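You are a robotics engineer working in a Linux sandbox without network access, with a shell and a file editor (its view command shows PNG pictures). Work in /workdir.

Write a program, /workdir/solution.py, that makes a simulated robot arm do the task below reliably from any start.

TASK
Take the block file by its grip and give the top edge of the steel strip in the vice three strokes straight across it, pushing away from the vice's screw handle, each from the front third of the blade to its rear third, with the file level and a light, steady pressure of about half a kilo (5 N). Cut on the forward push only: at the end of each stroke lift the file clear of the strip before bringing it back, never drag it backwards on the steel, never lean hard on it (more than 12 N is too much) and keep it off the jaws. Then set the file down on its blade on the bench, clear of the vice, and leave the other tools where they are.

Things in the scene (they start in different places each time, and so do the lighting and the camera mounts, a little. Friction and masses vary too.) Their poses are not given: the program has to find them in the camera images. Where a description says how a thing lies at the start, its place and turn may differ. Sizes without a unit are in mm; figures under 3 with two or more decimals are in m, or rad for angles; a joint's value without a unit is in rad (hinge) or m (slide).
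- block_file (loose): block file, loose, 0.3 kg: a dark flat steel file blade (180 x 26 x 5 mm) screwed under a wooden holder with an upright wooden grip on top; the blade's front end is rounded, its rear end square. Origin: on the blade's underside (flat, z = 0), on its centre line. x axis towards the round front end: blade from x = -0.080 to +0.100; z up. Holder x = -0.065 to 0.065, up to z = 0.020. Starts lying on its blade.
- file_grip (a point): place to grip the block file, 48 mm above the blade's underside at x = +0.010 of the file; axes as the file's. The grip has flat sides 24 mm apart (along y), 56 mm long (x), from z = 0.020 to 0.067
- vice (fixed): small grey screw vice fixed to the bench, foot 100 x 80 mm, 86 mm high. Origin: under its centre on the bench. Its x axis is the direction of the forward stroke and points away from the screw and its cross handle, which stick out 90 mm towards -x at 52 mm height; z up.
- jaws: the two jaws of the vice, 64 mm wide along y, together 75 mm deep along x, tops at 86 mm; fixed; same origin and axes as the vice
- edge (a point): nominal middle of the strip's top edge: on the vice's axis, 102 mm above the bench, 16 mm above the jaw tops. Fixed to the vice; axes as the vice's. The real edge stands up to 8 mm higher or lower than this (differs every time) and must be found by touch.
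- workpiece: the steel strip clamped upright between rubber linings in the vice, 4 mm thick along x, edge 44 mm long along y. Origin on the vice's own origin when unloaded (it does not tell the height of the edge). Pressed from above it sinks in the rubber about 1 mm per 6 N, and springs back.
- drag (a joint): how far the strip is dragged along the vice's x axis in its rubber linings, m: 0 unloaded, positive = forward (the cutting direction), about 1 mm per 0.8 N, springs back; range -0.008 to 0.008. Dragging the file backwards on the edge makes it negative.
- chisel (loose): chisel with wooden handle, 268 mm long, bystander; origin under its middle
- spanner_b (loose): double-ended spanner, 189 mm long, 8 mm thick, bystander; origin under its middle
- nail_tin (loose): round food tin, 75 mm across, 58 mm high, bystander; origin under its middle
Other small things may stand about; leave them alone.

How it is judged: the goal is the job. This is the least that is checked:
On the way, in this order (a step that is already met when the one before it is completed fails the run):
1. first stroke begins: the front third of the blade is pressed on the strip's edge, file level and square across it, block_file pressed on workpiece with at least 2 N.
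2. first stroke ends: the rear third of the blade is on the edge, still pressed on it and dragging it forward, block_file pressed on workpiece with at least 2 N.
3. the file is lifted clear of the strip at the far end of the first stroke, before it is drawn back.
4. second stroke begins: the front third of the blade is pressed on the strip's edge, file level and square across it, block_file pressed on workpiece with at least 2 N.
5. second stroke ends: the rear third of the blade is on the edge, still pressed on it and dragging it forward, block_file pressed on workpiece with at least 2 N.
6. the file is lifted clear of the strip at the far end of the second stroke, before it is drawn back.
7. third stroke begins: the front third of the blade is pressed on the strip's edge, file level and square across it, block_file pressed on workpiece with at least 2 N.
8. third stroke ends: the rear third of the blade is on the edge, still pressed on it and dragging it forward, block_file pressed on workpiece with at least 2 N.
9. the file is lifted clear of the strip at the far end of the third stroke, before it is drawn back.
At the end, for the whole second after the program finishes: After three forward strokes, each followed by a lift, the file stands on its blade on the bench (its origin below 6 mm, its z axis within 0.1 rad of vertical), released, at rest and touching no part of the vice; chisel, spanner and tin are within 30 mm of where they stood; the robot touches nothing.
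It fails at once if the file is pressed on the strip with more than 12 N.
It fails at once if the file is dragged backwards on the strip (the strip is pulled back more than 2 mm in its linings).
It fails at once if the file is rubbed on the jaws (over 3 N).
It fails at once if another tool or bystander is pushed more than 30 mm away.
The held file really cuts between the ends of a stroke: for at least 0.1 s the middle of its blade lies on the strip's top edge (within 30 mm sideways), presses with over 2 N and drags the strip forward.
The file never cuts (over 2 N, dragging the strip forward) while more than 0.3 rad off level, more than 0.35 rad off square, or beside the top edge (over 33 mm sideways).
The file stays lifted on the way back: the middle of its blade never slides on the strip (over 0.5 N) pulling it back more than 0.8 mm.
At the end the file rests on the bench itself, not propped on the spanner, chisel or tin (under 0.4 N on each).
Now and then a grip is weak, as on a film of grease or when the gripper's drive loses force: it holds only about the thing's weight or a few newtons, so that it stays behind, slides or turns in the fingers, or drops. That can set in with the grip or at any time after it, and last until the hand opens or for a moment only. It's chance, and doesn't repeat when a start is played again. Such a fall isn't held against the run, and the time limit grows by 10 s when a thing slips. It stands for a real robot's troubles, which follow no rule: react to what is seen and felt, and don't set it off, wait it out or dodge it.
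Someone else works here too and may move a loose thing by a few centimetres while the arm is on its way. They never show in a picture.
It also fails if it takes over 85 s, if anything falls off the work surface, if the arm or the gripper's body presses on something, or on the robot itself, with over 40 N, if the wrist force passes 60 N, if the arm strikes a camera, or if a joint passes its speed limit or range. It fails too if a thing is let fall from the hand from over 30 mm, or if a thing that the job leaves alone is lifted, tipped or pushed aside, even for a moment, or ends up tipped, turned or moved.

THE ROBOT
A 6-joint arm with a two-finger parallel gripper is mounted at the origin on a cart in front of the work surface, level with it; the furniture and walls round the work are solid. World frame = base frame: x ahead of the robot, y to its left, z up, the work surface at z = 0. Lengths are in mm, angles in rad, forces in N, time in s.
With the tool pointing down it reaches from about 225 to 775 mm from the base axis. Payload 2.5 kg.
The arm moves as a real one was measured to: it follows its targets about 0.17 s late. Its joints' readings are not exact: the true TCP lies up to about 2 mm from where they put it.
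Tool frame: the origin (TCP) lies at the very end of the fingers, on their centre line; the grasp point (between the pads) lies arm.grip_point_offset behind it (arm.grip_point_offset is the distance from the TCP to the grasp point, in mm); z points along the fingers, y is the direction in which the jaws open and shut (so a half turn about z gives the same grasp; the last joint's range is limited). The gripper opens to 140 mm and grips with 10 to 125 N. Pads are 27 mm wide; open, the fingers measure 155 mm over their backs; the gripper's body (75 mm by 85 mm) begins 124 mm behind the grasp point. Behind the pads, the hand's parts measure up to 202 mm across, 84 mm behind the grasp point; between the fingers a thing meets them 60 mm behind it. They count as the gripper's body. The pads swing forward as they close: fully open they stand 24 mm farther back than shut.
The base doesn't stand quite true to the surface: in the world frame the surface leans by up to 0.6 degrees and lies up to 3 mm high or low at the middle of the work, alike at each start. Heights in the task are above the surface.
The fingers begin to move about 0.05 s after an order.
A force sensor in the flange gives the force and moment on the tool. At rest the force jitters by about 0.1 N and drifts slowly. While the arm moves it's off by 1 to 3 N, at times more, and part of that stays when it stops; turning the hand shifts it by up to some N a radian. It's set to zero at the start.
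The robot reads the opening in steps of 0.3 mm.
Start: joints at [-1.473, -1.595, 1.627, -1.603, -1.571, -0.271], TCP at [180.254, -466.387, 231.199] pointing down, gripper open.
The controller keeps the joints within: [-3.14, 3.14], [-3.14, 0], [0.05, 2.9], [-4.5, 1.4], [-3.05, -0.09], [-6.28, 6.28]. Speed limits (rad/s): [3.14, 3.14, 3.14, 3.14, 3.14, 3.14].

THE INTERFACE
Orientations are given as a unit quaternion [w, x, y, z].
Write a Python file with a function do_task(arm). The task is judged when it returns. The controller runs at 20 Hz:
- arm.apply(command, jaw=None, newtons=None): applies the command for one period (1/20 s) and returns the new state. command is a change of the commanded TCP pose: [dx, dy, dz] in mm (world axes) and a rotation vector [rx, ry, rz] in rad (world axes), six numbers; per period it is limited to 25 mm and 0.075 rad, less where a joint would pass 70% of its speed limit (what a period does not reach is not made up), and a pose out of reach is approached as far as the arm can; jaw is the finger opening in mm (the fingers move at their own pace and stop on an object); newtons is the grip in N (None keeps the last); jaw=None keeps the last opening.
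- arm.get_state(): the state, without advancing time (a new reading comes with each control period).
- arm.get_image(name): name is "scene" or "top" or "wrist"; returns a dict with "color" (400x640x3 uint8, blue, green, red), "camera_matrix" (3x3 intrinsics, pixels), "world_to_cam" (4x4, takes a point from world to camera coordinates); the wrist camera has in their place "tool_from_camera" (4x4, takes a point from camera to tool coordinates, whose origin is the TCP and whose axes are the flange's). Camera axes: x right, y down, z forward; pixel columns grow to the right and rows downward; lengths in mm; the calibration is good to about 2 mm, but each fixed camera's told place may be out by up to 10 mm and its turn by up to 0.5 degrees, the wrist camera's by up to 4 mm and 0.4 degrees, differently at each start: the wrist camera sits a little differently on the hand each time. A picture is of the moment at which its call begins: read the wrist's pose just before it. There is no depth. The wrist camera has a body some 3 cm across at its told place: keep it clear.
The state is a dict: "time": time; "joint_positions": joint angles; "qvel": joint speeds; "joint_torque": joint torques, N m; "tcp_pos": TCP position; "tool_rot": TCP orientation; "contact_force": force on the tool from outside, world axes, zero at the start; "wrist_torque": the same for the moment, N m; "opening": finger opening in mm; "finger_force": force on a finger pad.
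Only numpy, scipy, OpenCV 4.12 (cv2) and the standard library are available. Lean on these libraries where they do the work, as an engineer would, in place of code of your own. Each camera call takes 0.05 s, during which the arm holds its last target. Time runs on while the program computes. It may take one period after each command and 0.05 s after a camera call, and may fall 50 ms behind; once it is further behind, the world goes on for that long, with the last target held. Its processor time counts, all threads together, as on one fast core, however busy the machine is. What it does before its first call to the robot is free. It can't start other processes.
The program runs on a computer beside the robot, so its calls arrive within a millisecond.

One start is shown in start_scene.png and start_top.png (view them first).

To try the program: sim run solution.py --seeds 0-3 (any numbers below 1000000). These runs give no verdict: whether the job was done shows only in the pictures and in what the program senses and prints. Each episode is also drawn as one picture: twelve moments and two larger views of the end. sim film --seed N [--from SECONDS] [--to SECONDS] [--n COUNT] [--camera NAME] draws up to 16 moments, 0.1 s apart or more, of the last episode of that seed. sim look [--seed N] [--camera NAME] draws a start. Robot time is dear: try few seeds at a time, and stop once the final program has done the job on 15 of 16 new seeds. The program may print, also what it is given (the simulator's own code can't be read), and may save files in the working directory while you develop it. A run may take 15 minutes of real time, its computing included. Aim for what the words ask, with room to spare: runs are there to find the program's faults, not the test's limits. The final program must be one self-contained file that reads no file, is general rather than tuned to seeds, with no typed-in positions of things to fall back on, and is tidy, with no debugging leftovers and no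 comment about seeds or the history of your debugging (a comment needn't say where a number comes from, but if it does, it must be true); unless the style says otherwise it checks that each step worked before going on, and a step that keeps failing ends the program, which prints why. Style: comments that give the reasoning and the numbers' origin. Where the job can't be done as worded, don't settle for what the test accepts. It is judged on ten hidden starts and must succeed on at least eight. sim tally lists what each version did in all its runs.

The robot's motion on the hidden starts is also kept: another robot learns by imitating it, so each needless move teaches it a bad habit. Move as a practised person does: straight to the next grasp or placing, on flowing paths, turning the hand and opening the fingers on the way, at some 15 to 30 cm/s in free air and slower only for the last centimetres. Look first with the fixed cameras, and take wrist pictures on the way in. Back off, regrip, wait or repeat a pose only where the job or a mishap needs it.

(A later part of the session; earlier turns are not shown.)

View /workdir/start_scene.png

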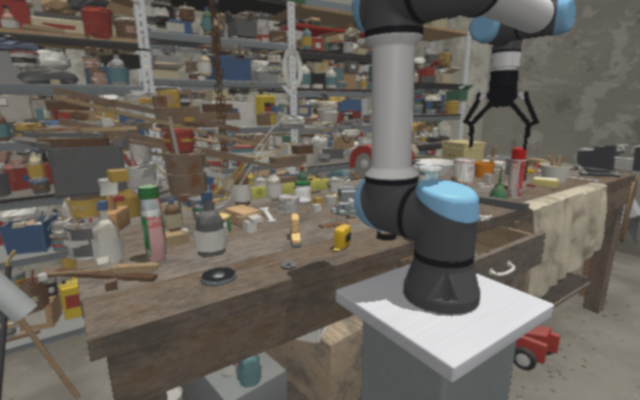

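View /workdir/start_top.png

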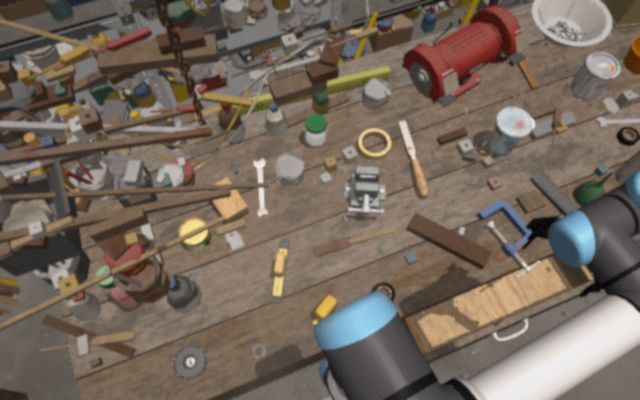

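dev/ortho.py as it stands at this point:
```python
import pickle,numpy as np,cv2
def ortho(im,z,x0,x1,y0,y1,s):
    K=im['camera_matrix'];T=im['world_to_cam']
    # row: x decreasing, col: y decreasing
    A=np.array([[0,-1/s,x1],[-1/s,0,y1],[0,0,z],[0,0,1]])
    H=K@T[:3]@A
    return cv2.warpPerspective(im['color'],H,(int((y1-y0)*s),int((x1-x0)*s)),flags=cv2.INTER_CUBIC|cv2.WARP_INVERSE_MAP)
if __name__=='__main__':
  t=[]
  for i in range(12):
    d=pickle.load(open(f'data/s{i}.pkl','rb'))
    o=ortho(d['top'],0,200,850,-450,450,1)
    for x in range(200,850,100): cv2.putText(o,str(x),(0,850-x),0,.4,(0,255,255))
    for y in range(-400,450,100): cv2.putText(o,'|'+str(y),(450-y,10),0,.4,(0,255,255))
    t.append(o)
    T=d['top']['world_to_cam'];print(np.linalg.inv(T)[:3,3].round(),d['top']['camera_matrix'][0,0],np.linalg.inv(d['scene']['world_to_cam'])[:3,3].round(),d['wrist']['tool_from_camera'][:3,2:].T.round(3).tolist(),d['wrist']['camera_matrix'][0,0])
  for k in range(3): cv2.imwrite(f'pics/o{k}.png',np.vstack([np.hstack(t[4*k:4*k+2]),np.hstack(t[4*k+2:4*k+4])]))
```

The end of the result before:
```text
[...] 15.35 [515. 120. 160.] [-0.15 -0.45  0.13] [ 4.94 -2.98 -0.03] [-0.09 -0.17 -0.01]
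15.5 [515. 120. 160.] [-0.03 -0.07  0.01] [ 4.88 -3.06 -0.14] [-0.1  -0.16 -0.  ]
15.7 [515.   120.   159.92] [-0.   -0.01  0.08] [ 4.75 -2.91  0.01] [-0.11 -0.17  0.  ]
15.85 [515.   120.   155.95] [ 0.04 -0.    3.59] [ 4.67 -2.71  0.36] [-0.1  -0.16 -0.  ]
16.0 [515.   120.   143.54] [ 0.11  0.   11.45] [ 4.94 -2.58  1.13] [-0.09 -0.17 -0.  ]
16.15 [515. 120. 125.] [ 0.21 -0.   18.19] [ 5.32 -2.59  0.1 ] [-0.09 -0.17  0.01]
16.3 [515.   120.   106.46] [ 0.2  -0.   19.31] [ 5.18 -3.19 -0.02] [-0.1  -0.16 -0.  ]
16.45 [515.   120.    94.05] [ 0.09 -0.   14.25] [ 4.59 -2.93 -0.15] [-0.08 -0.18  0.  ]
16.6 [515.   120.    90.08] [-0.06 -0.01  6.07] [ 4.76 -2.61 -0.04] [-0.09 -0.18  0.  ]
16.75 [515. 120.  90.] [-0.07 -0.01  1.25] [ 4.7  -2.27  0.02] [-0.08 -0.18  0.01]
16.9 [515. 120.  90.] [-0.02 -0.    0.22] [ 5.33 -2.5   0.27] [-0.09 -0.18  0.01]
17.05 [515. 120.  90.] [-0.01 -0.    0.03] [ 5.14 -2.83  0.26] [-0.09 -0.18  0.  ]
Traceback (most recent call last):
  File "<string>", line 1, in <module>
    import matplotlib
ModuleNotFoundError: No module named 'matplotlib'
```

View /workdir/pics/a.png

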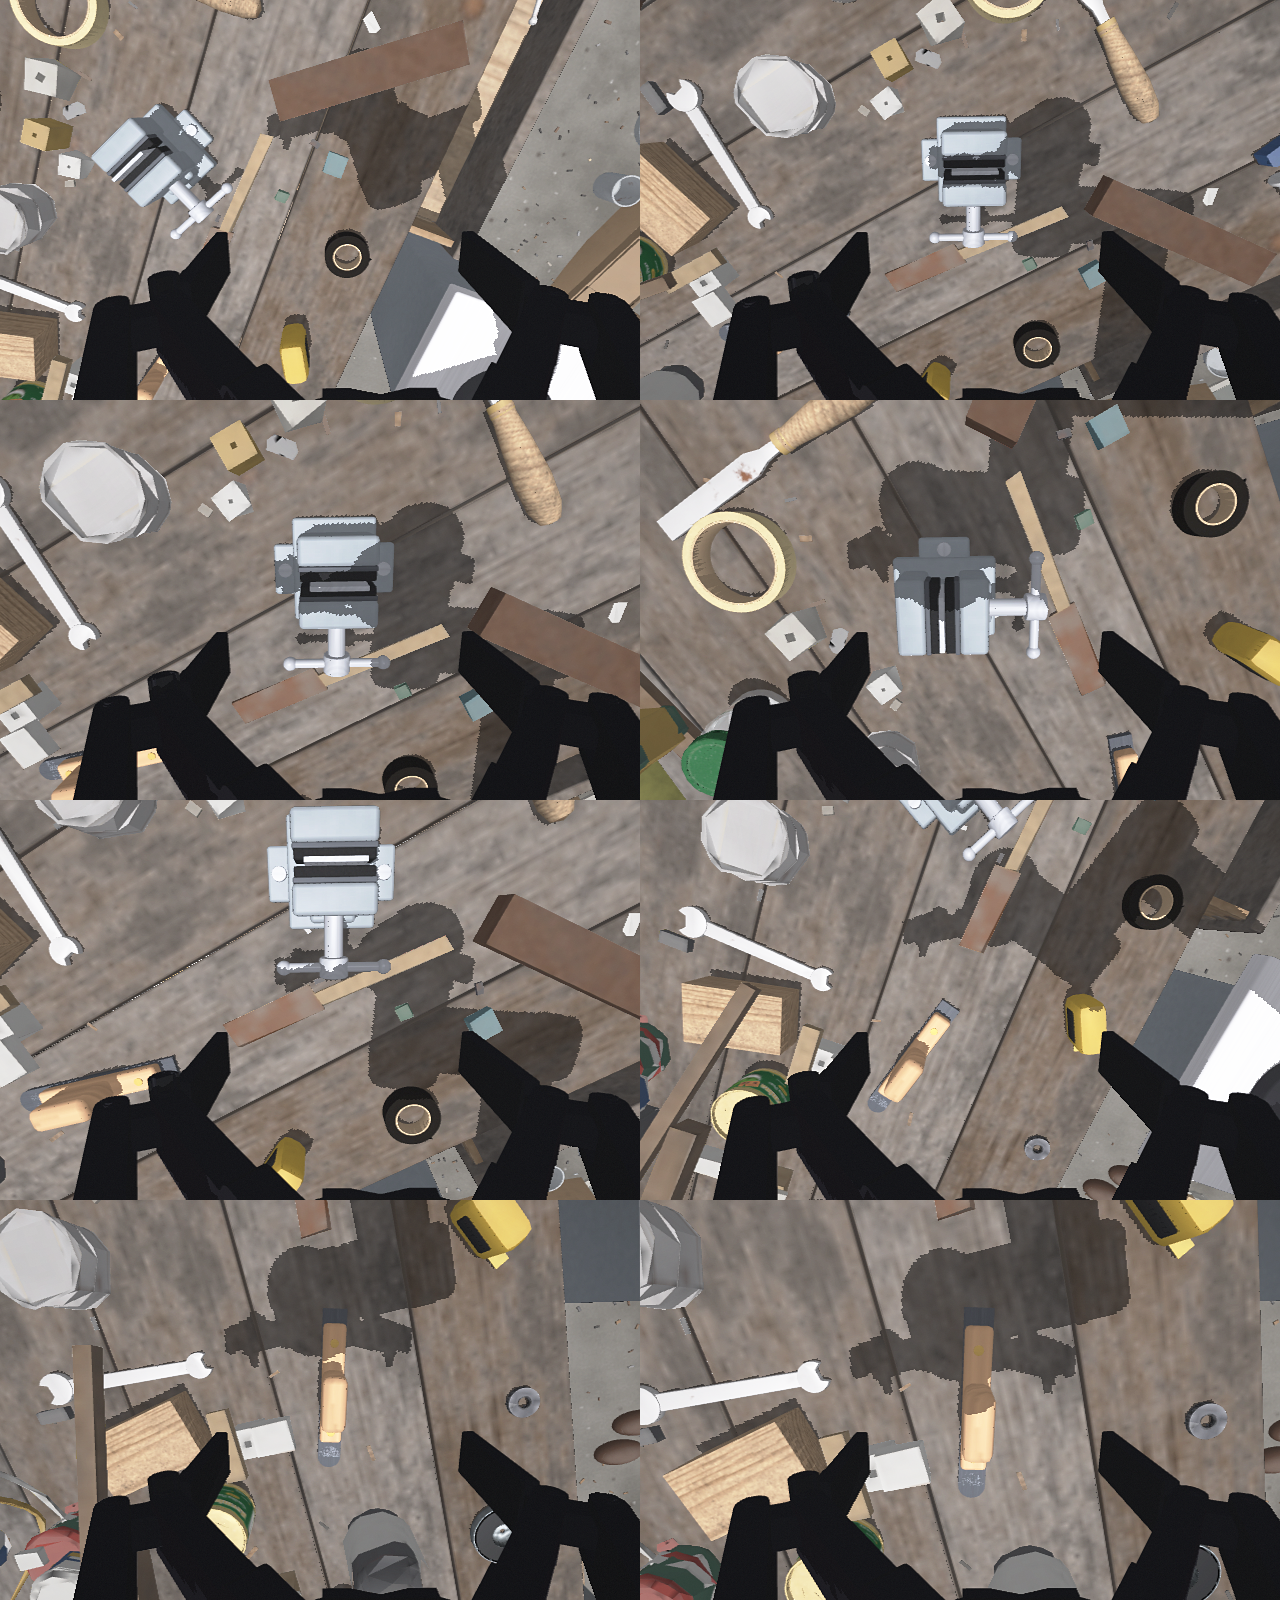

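```bash
cd /workdir; cat > dev/z.py <<'E'
import pickle,cv2,numpy as np
from scipy.spatial.transform import Rotation as R
def cam(s,im):
    q=s['tool_rot'];T=np.eye(4);T[:3,:3]=R.from_quat([q[1],q[2],q[3],q[0]]).as_matrix();T[:3,3]=s['tcp_pos']
    return im['camera_matrix']@np.linalg.inv(T@im['tool_from_camera'])[:3]
def tri(obs):
    A=[]
    for P,(u,v) in obs: A+=[u*P[2]-P[0],v*P[2]-P[1]]
    A=np.array(A);X=np.linalg.lstsq(A[:,:3],-A[:,3],rcond=None)[0];return X
if __name__=='__main__':
    log,p=pickle.load(open('data/ex0.pkl','rb'))
    im=[x[1]['color'] for x in p]
    def crop(i,x,y,w=160,h=200,k=4): return cv2.resize(im[i][y:y+h,x:x+w],None,fx=k,fy=k,interpolation=cv2.INTER_CUBIC)
    cv2.imwrite('pics/a.png',np.vstack([np.hstack([crop(0,80,70),crop(2,255,100),crop(3,250,100)]),np.hstack([crop(4,255,0),crop(7,255,100),crop(5,200,150)])]))
    d=pickle.load(open('data/s0.pkl','rb'))
    cv2.imwrite('pics/b.png',np.vstack([cv2.resize(d[n]['color'],None,fx=2.5,fy=2.5,interpolation=cv2.INTER_CUBIC) for n in('top','scene')]))
E
python3 dev/z.py
```

View /workdir/pics/a.png

View /workdir/pics/b.png

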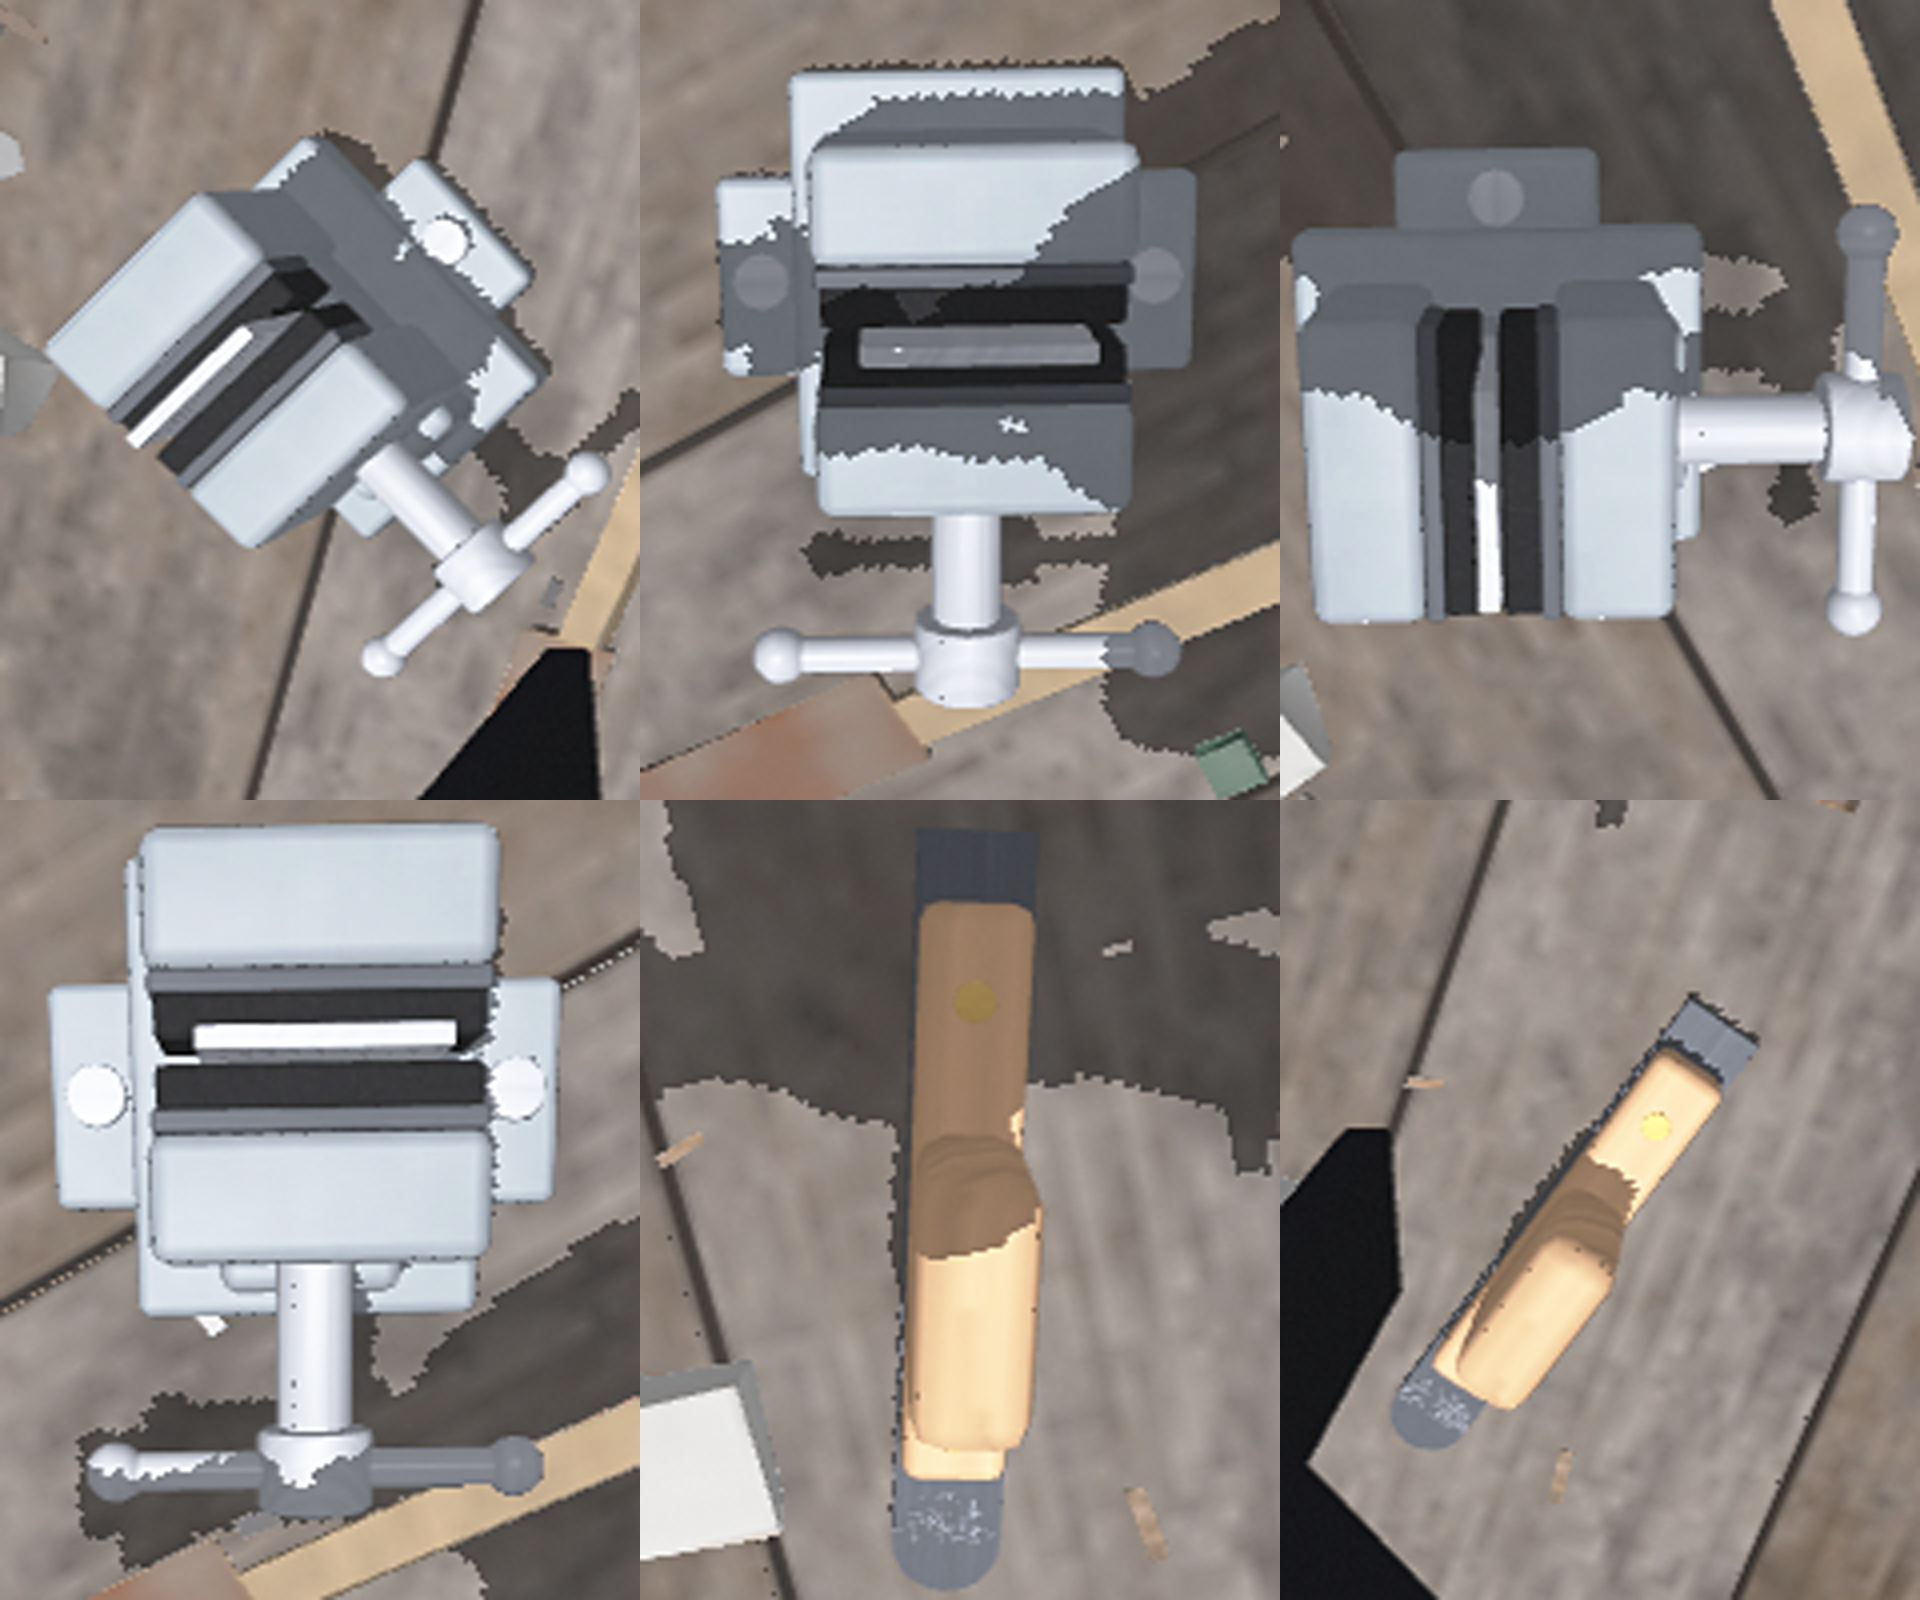

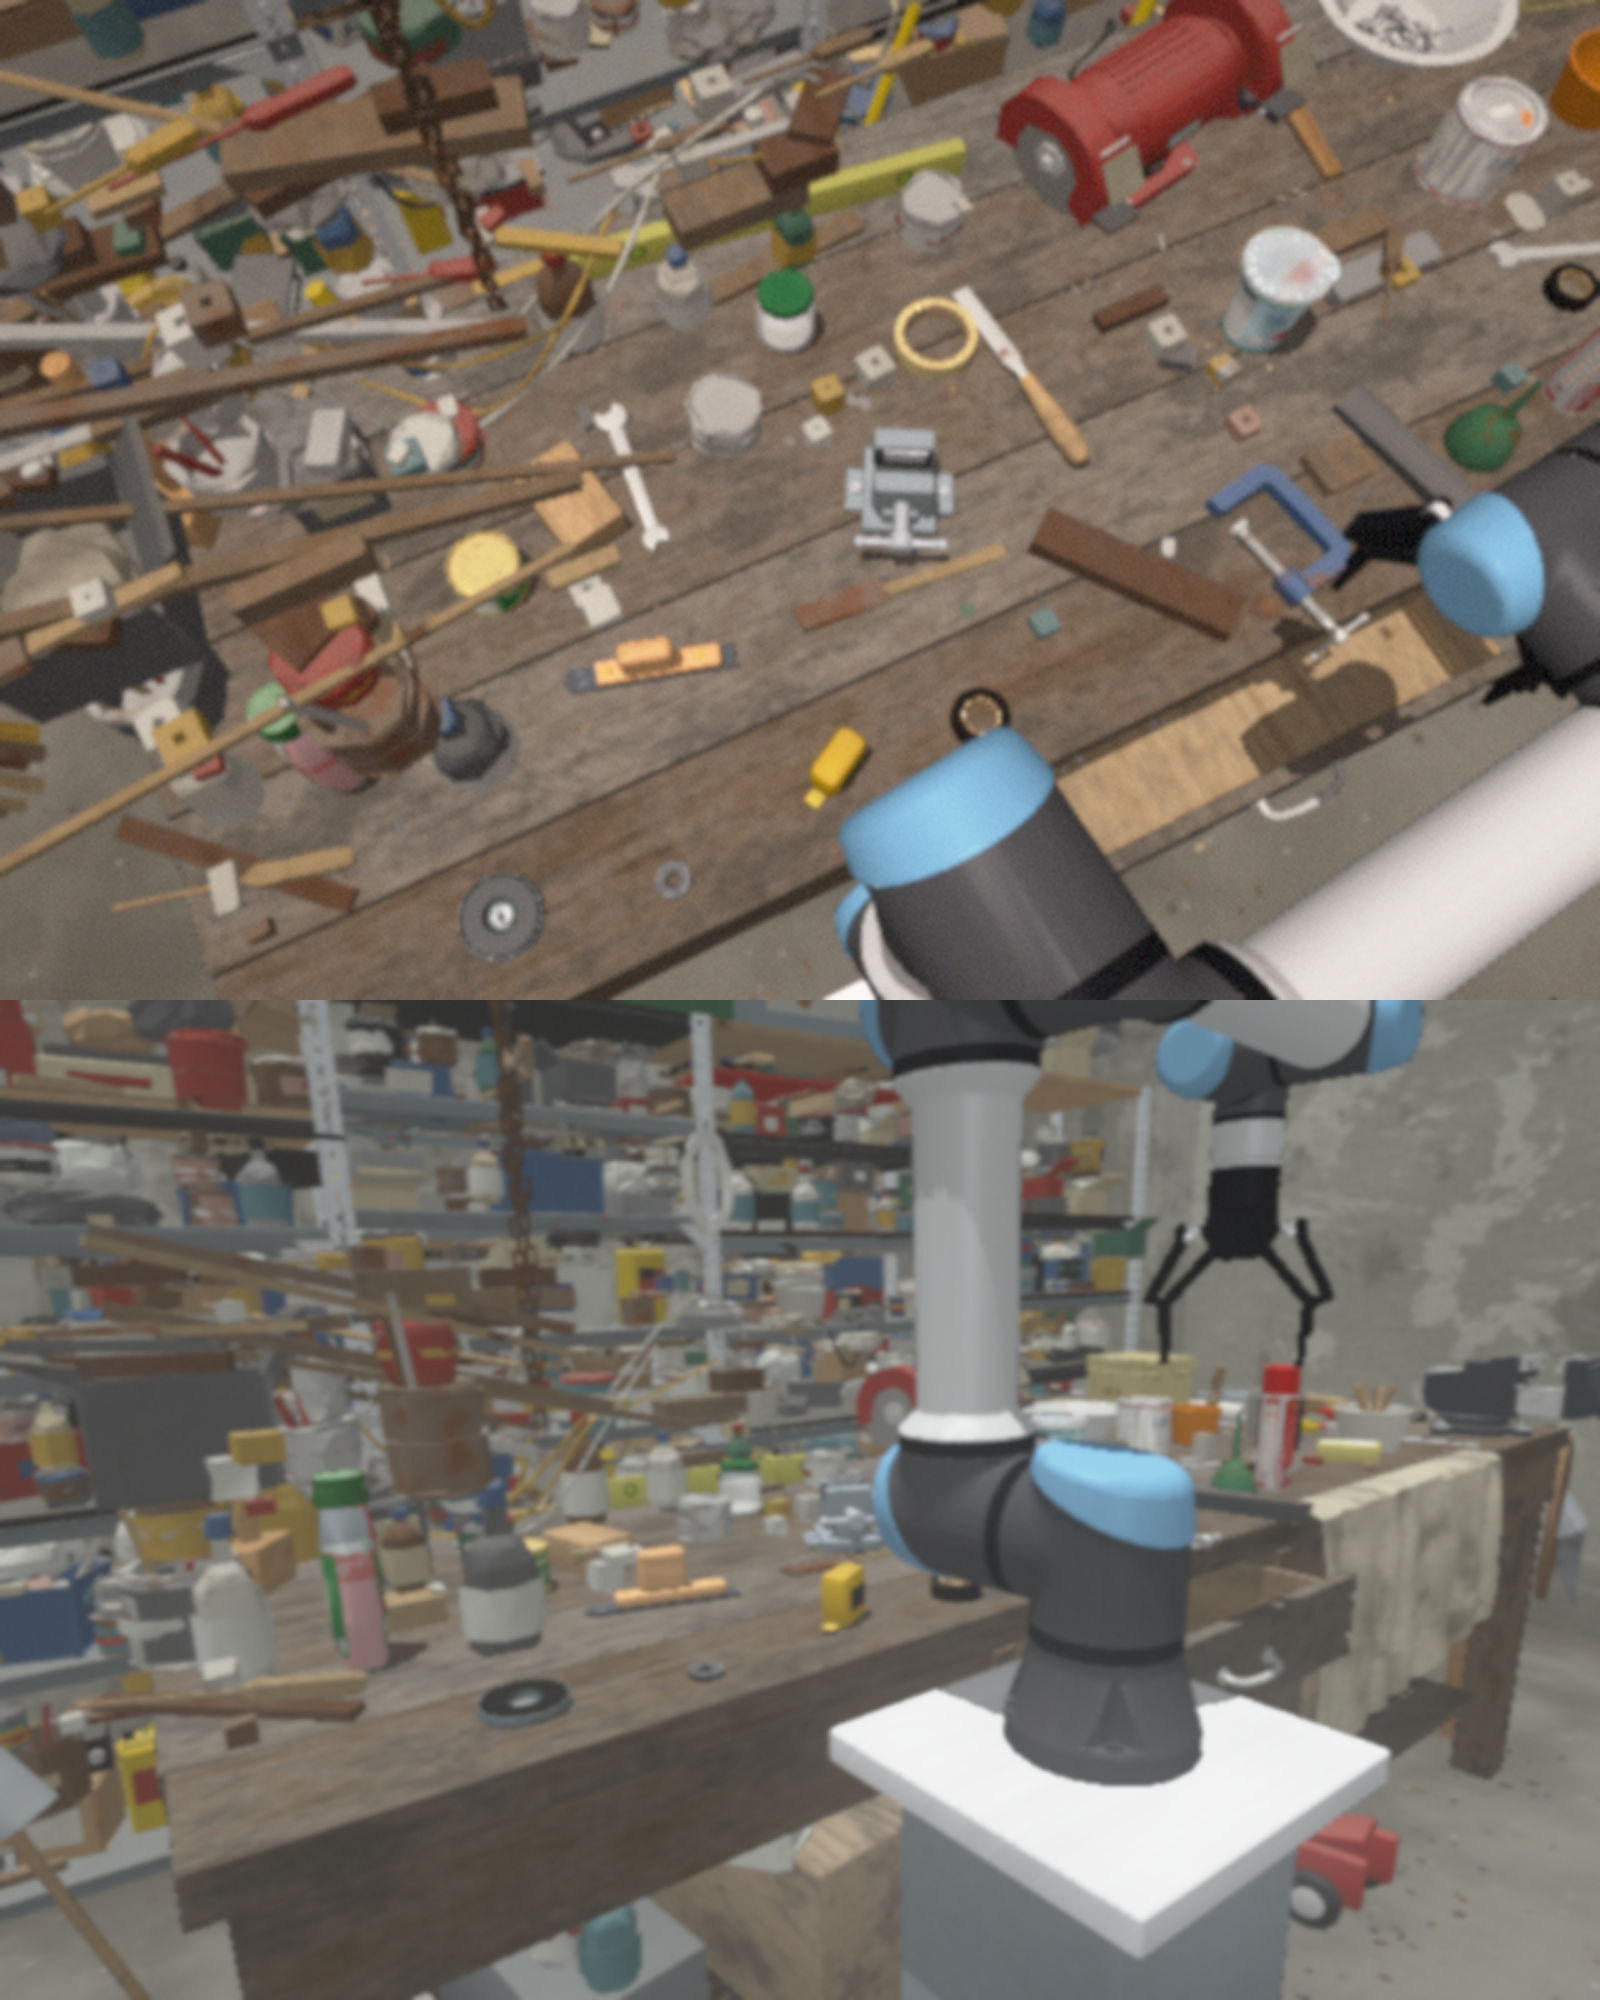

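```bash
cd /workdir; cat > dev/t.py <<'E'
import sys;sys.path.insert(0,'dev')
from z import *
from ortho import ortho
np.set_printoptions(precision=1,suppress=True)
log,p=pickle.load(open('data/ex0.pkl','rb'));P=[cam(*x) for x in p]
d=pickle.load(open('data/s0.pkl','rb'));Pt=d['top']['camera_matrix']@d['top']['world_to_cam'][:3]
print('stick a',tri([(Pt,(612/2.5,530/2.5)),(P[6],(88,146))]),tri([(Pt,(675/2.5,458/2.5)),(P[6],(88,146))]))
print('stick b',tri([(Pt,(585/2.5,480/2.5)),(P[5],(110,185))]))
def c(i,x0,y0,ox,oy): return lambda u,v:(P[i],(x0+(u-ox+.5)/4-.5,y0+(v-oy+.5)/4-.5))
A=c(0,80,70,0,0);B=c(2,255,100,640,0);C=c(3,250,100,1280,0);D=c(4,255,0,0,800)
bl=tri([A(382,655),B(778,656),C(1853,610),D(115,1471)]);br=tri([A(588,473),B(1152,648),C(1868,233),D(515,1466)])
sl=tri([A(130,441),B(860,360),C(1490,612),D(196,1036)]);sr=tri([A(246,331),B(1100,358),D(456,1032)])
bo=tri([A(445,240),B(1155,274),C(1496,197),D(517,1088)])
print(bl,br,sl,sr,bo)
o=(sl+sr)/2;ey=bl-br;ey[2]=0;ey/=np.linalg.norm(ey);ex=np.array([ey[1],-ey[0],0]);print(o,np.arctan2(ex[1],ex[0]))
for q in(bl,br,sl,sr,bo):print((q-o)@ex,(q-o)@ey,q[2])
t=[]
for z in (86,52,12):
  r=[]
  for i in (0,2,3,4):
    s=3;M=np.zeros((4,3));M[:3,0]=-ey/s;M[:3,1]=-ex/s;M[:3,2]=o+70*ey+70*ex;M[2,2]=z;M[3,2]=1
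    w=cv2.warpPerspective(p[i][1]['color'],P[i]@M,(140*s,180*s),flags=cv2.INTER_CUBIC|cv2.WARP_INVERSE_MAP)
    for k in range(0,180,10): cv2.line(w,(0,k*s),(8,k*s),(0,0,255));cv2.putText(w,str(70-k),(8,k*s+4),0,.35,(0,255,255))
    for k in range(0,140,10): cv2.line(w,(k*s,0),(k*s,8),(0,0,255));cv2.putText(w,str(70-k),(k*s-8,18),0,.3,(0,255,255))
    r.append(w)
  t.append(np.hstack(r))
cv2.imwrite('pics/a.png',np.vstack(t))
E
python3 dev/t.py
```

View /workdir/pics/a.png

```text
stick a [481.2  93.5 441.5] [645.7  23.6 178.7]
stick b [738.8 101.4  12.1]
[ 532.3 -127.6   55.6] [ 492.1 -203.3   54.5] [ 593.1 -184.   105.8] [ 572.6 -222.2  105.9] [ 561.3 -245.4   17. ]
[ 582.8 -203.1  105.9] -0.48795472022531394
-79.99954037759633 43.00721902416396 55.556188838327344
-79.99954037759633 -42.68528821586714 54.46400883154163
0.11210914242710011 21.647957930747847 105.8479757430306
-0.11210914242710011 -21.647957930747847 105.92807392157046
0.83563779571742 -47.46899910227177 17.042604548865118
```

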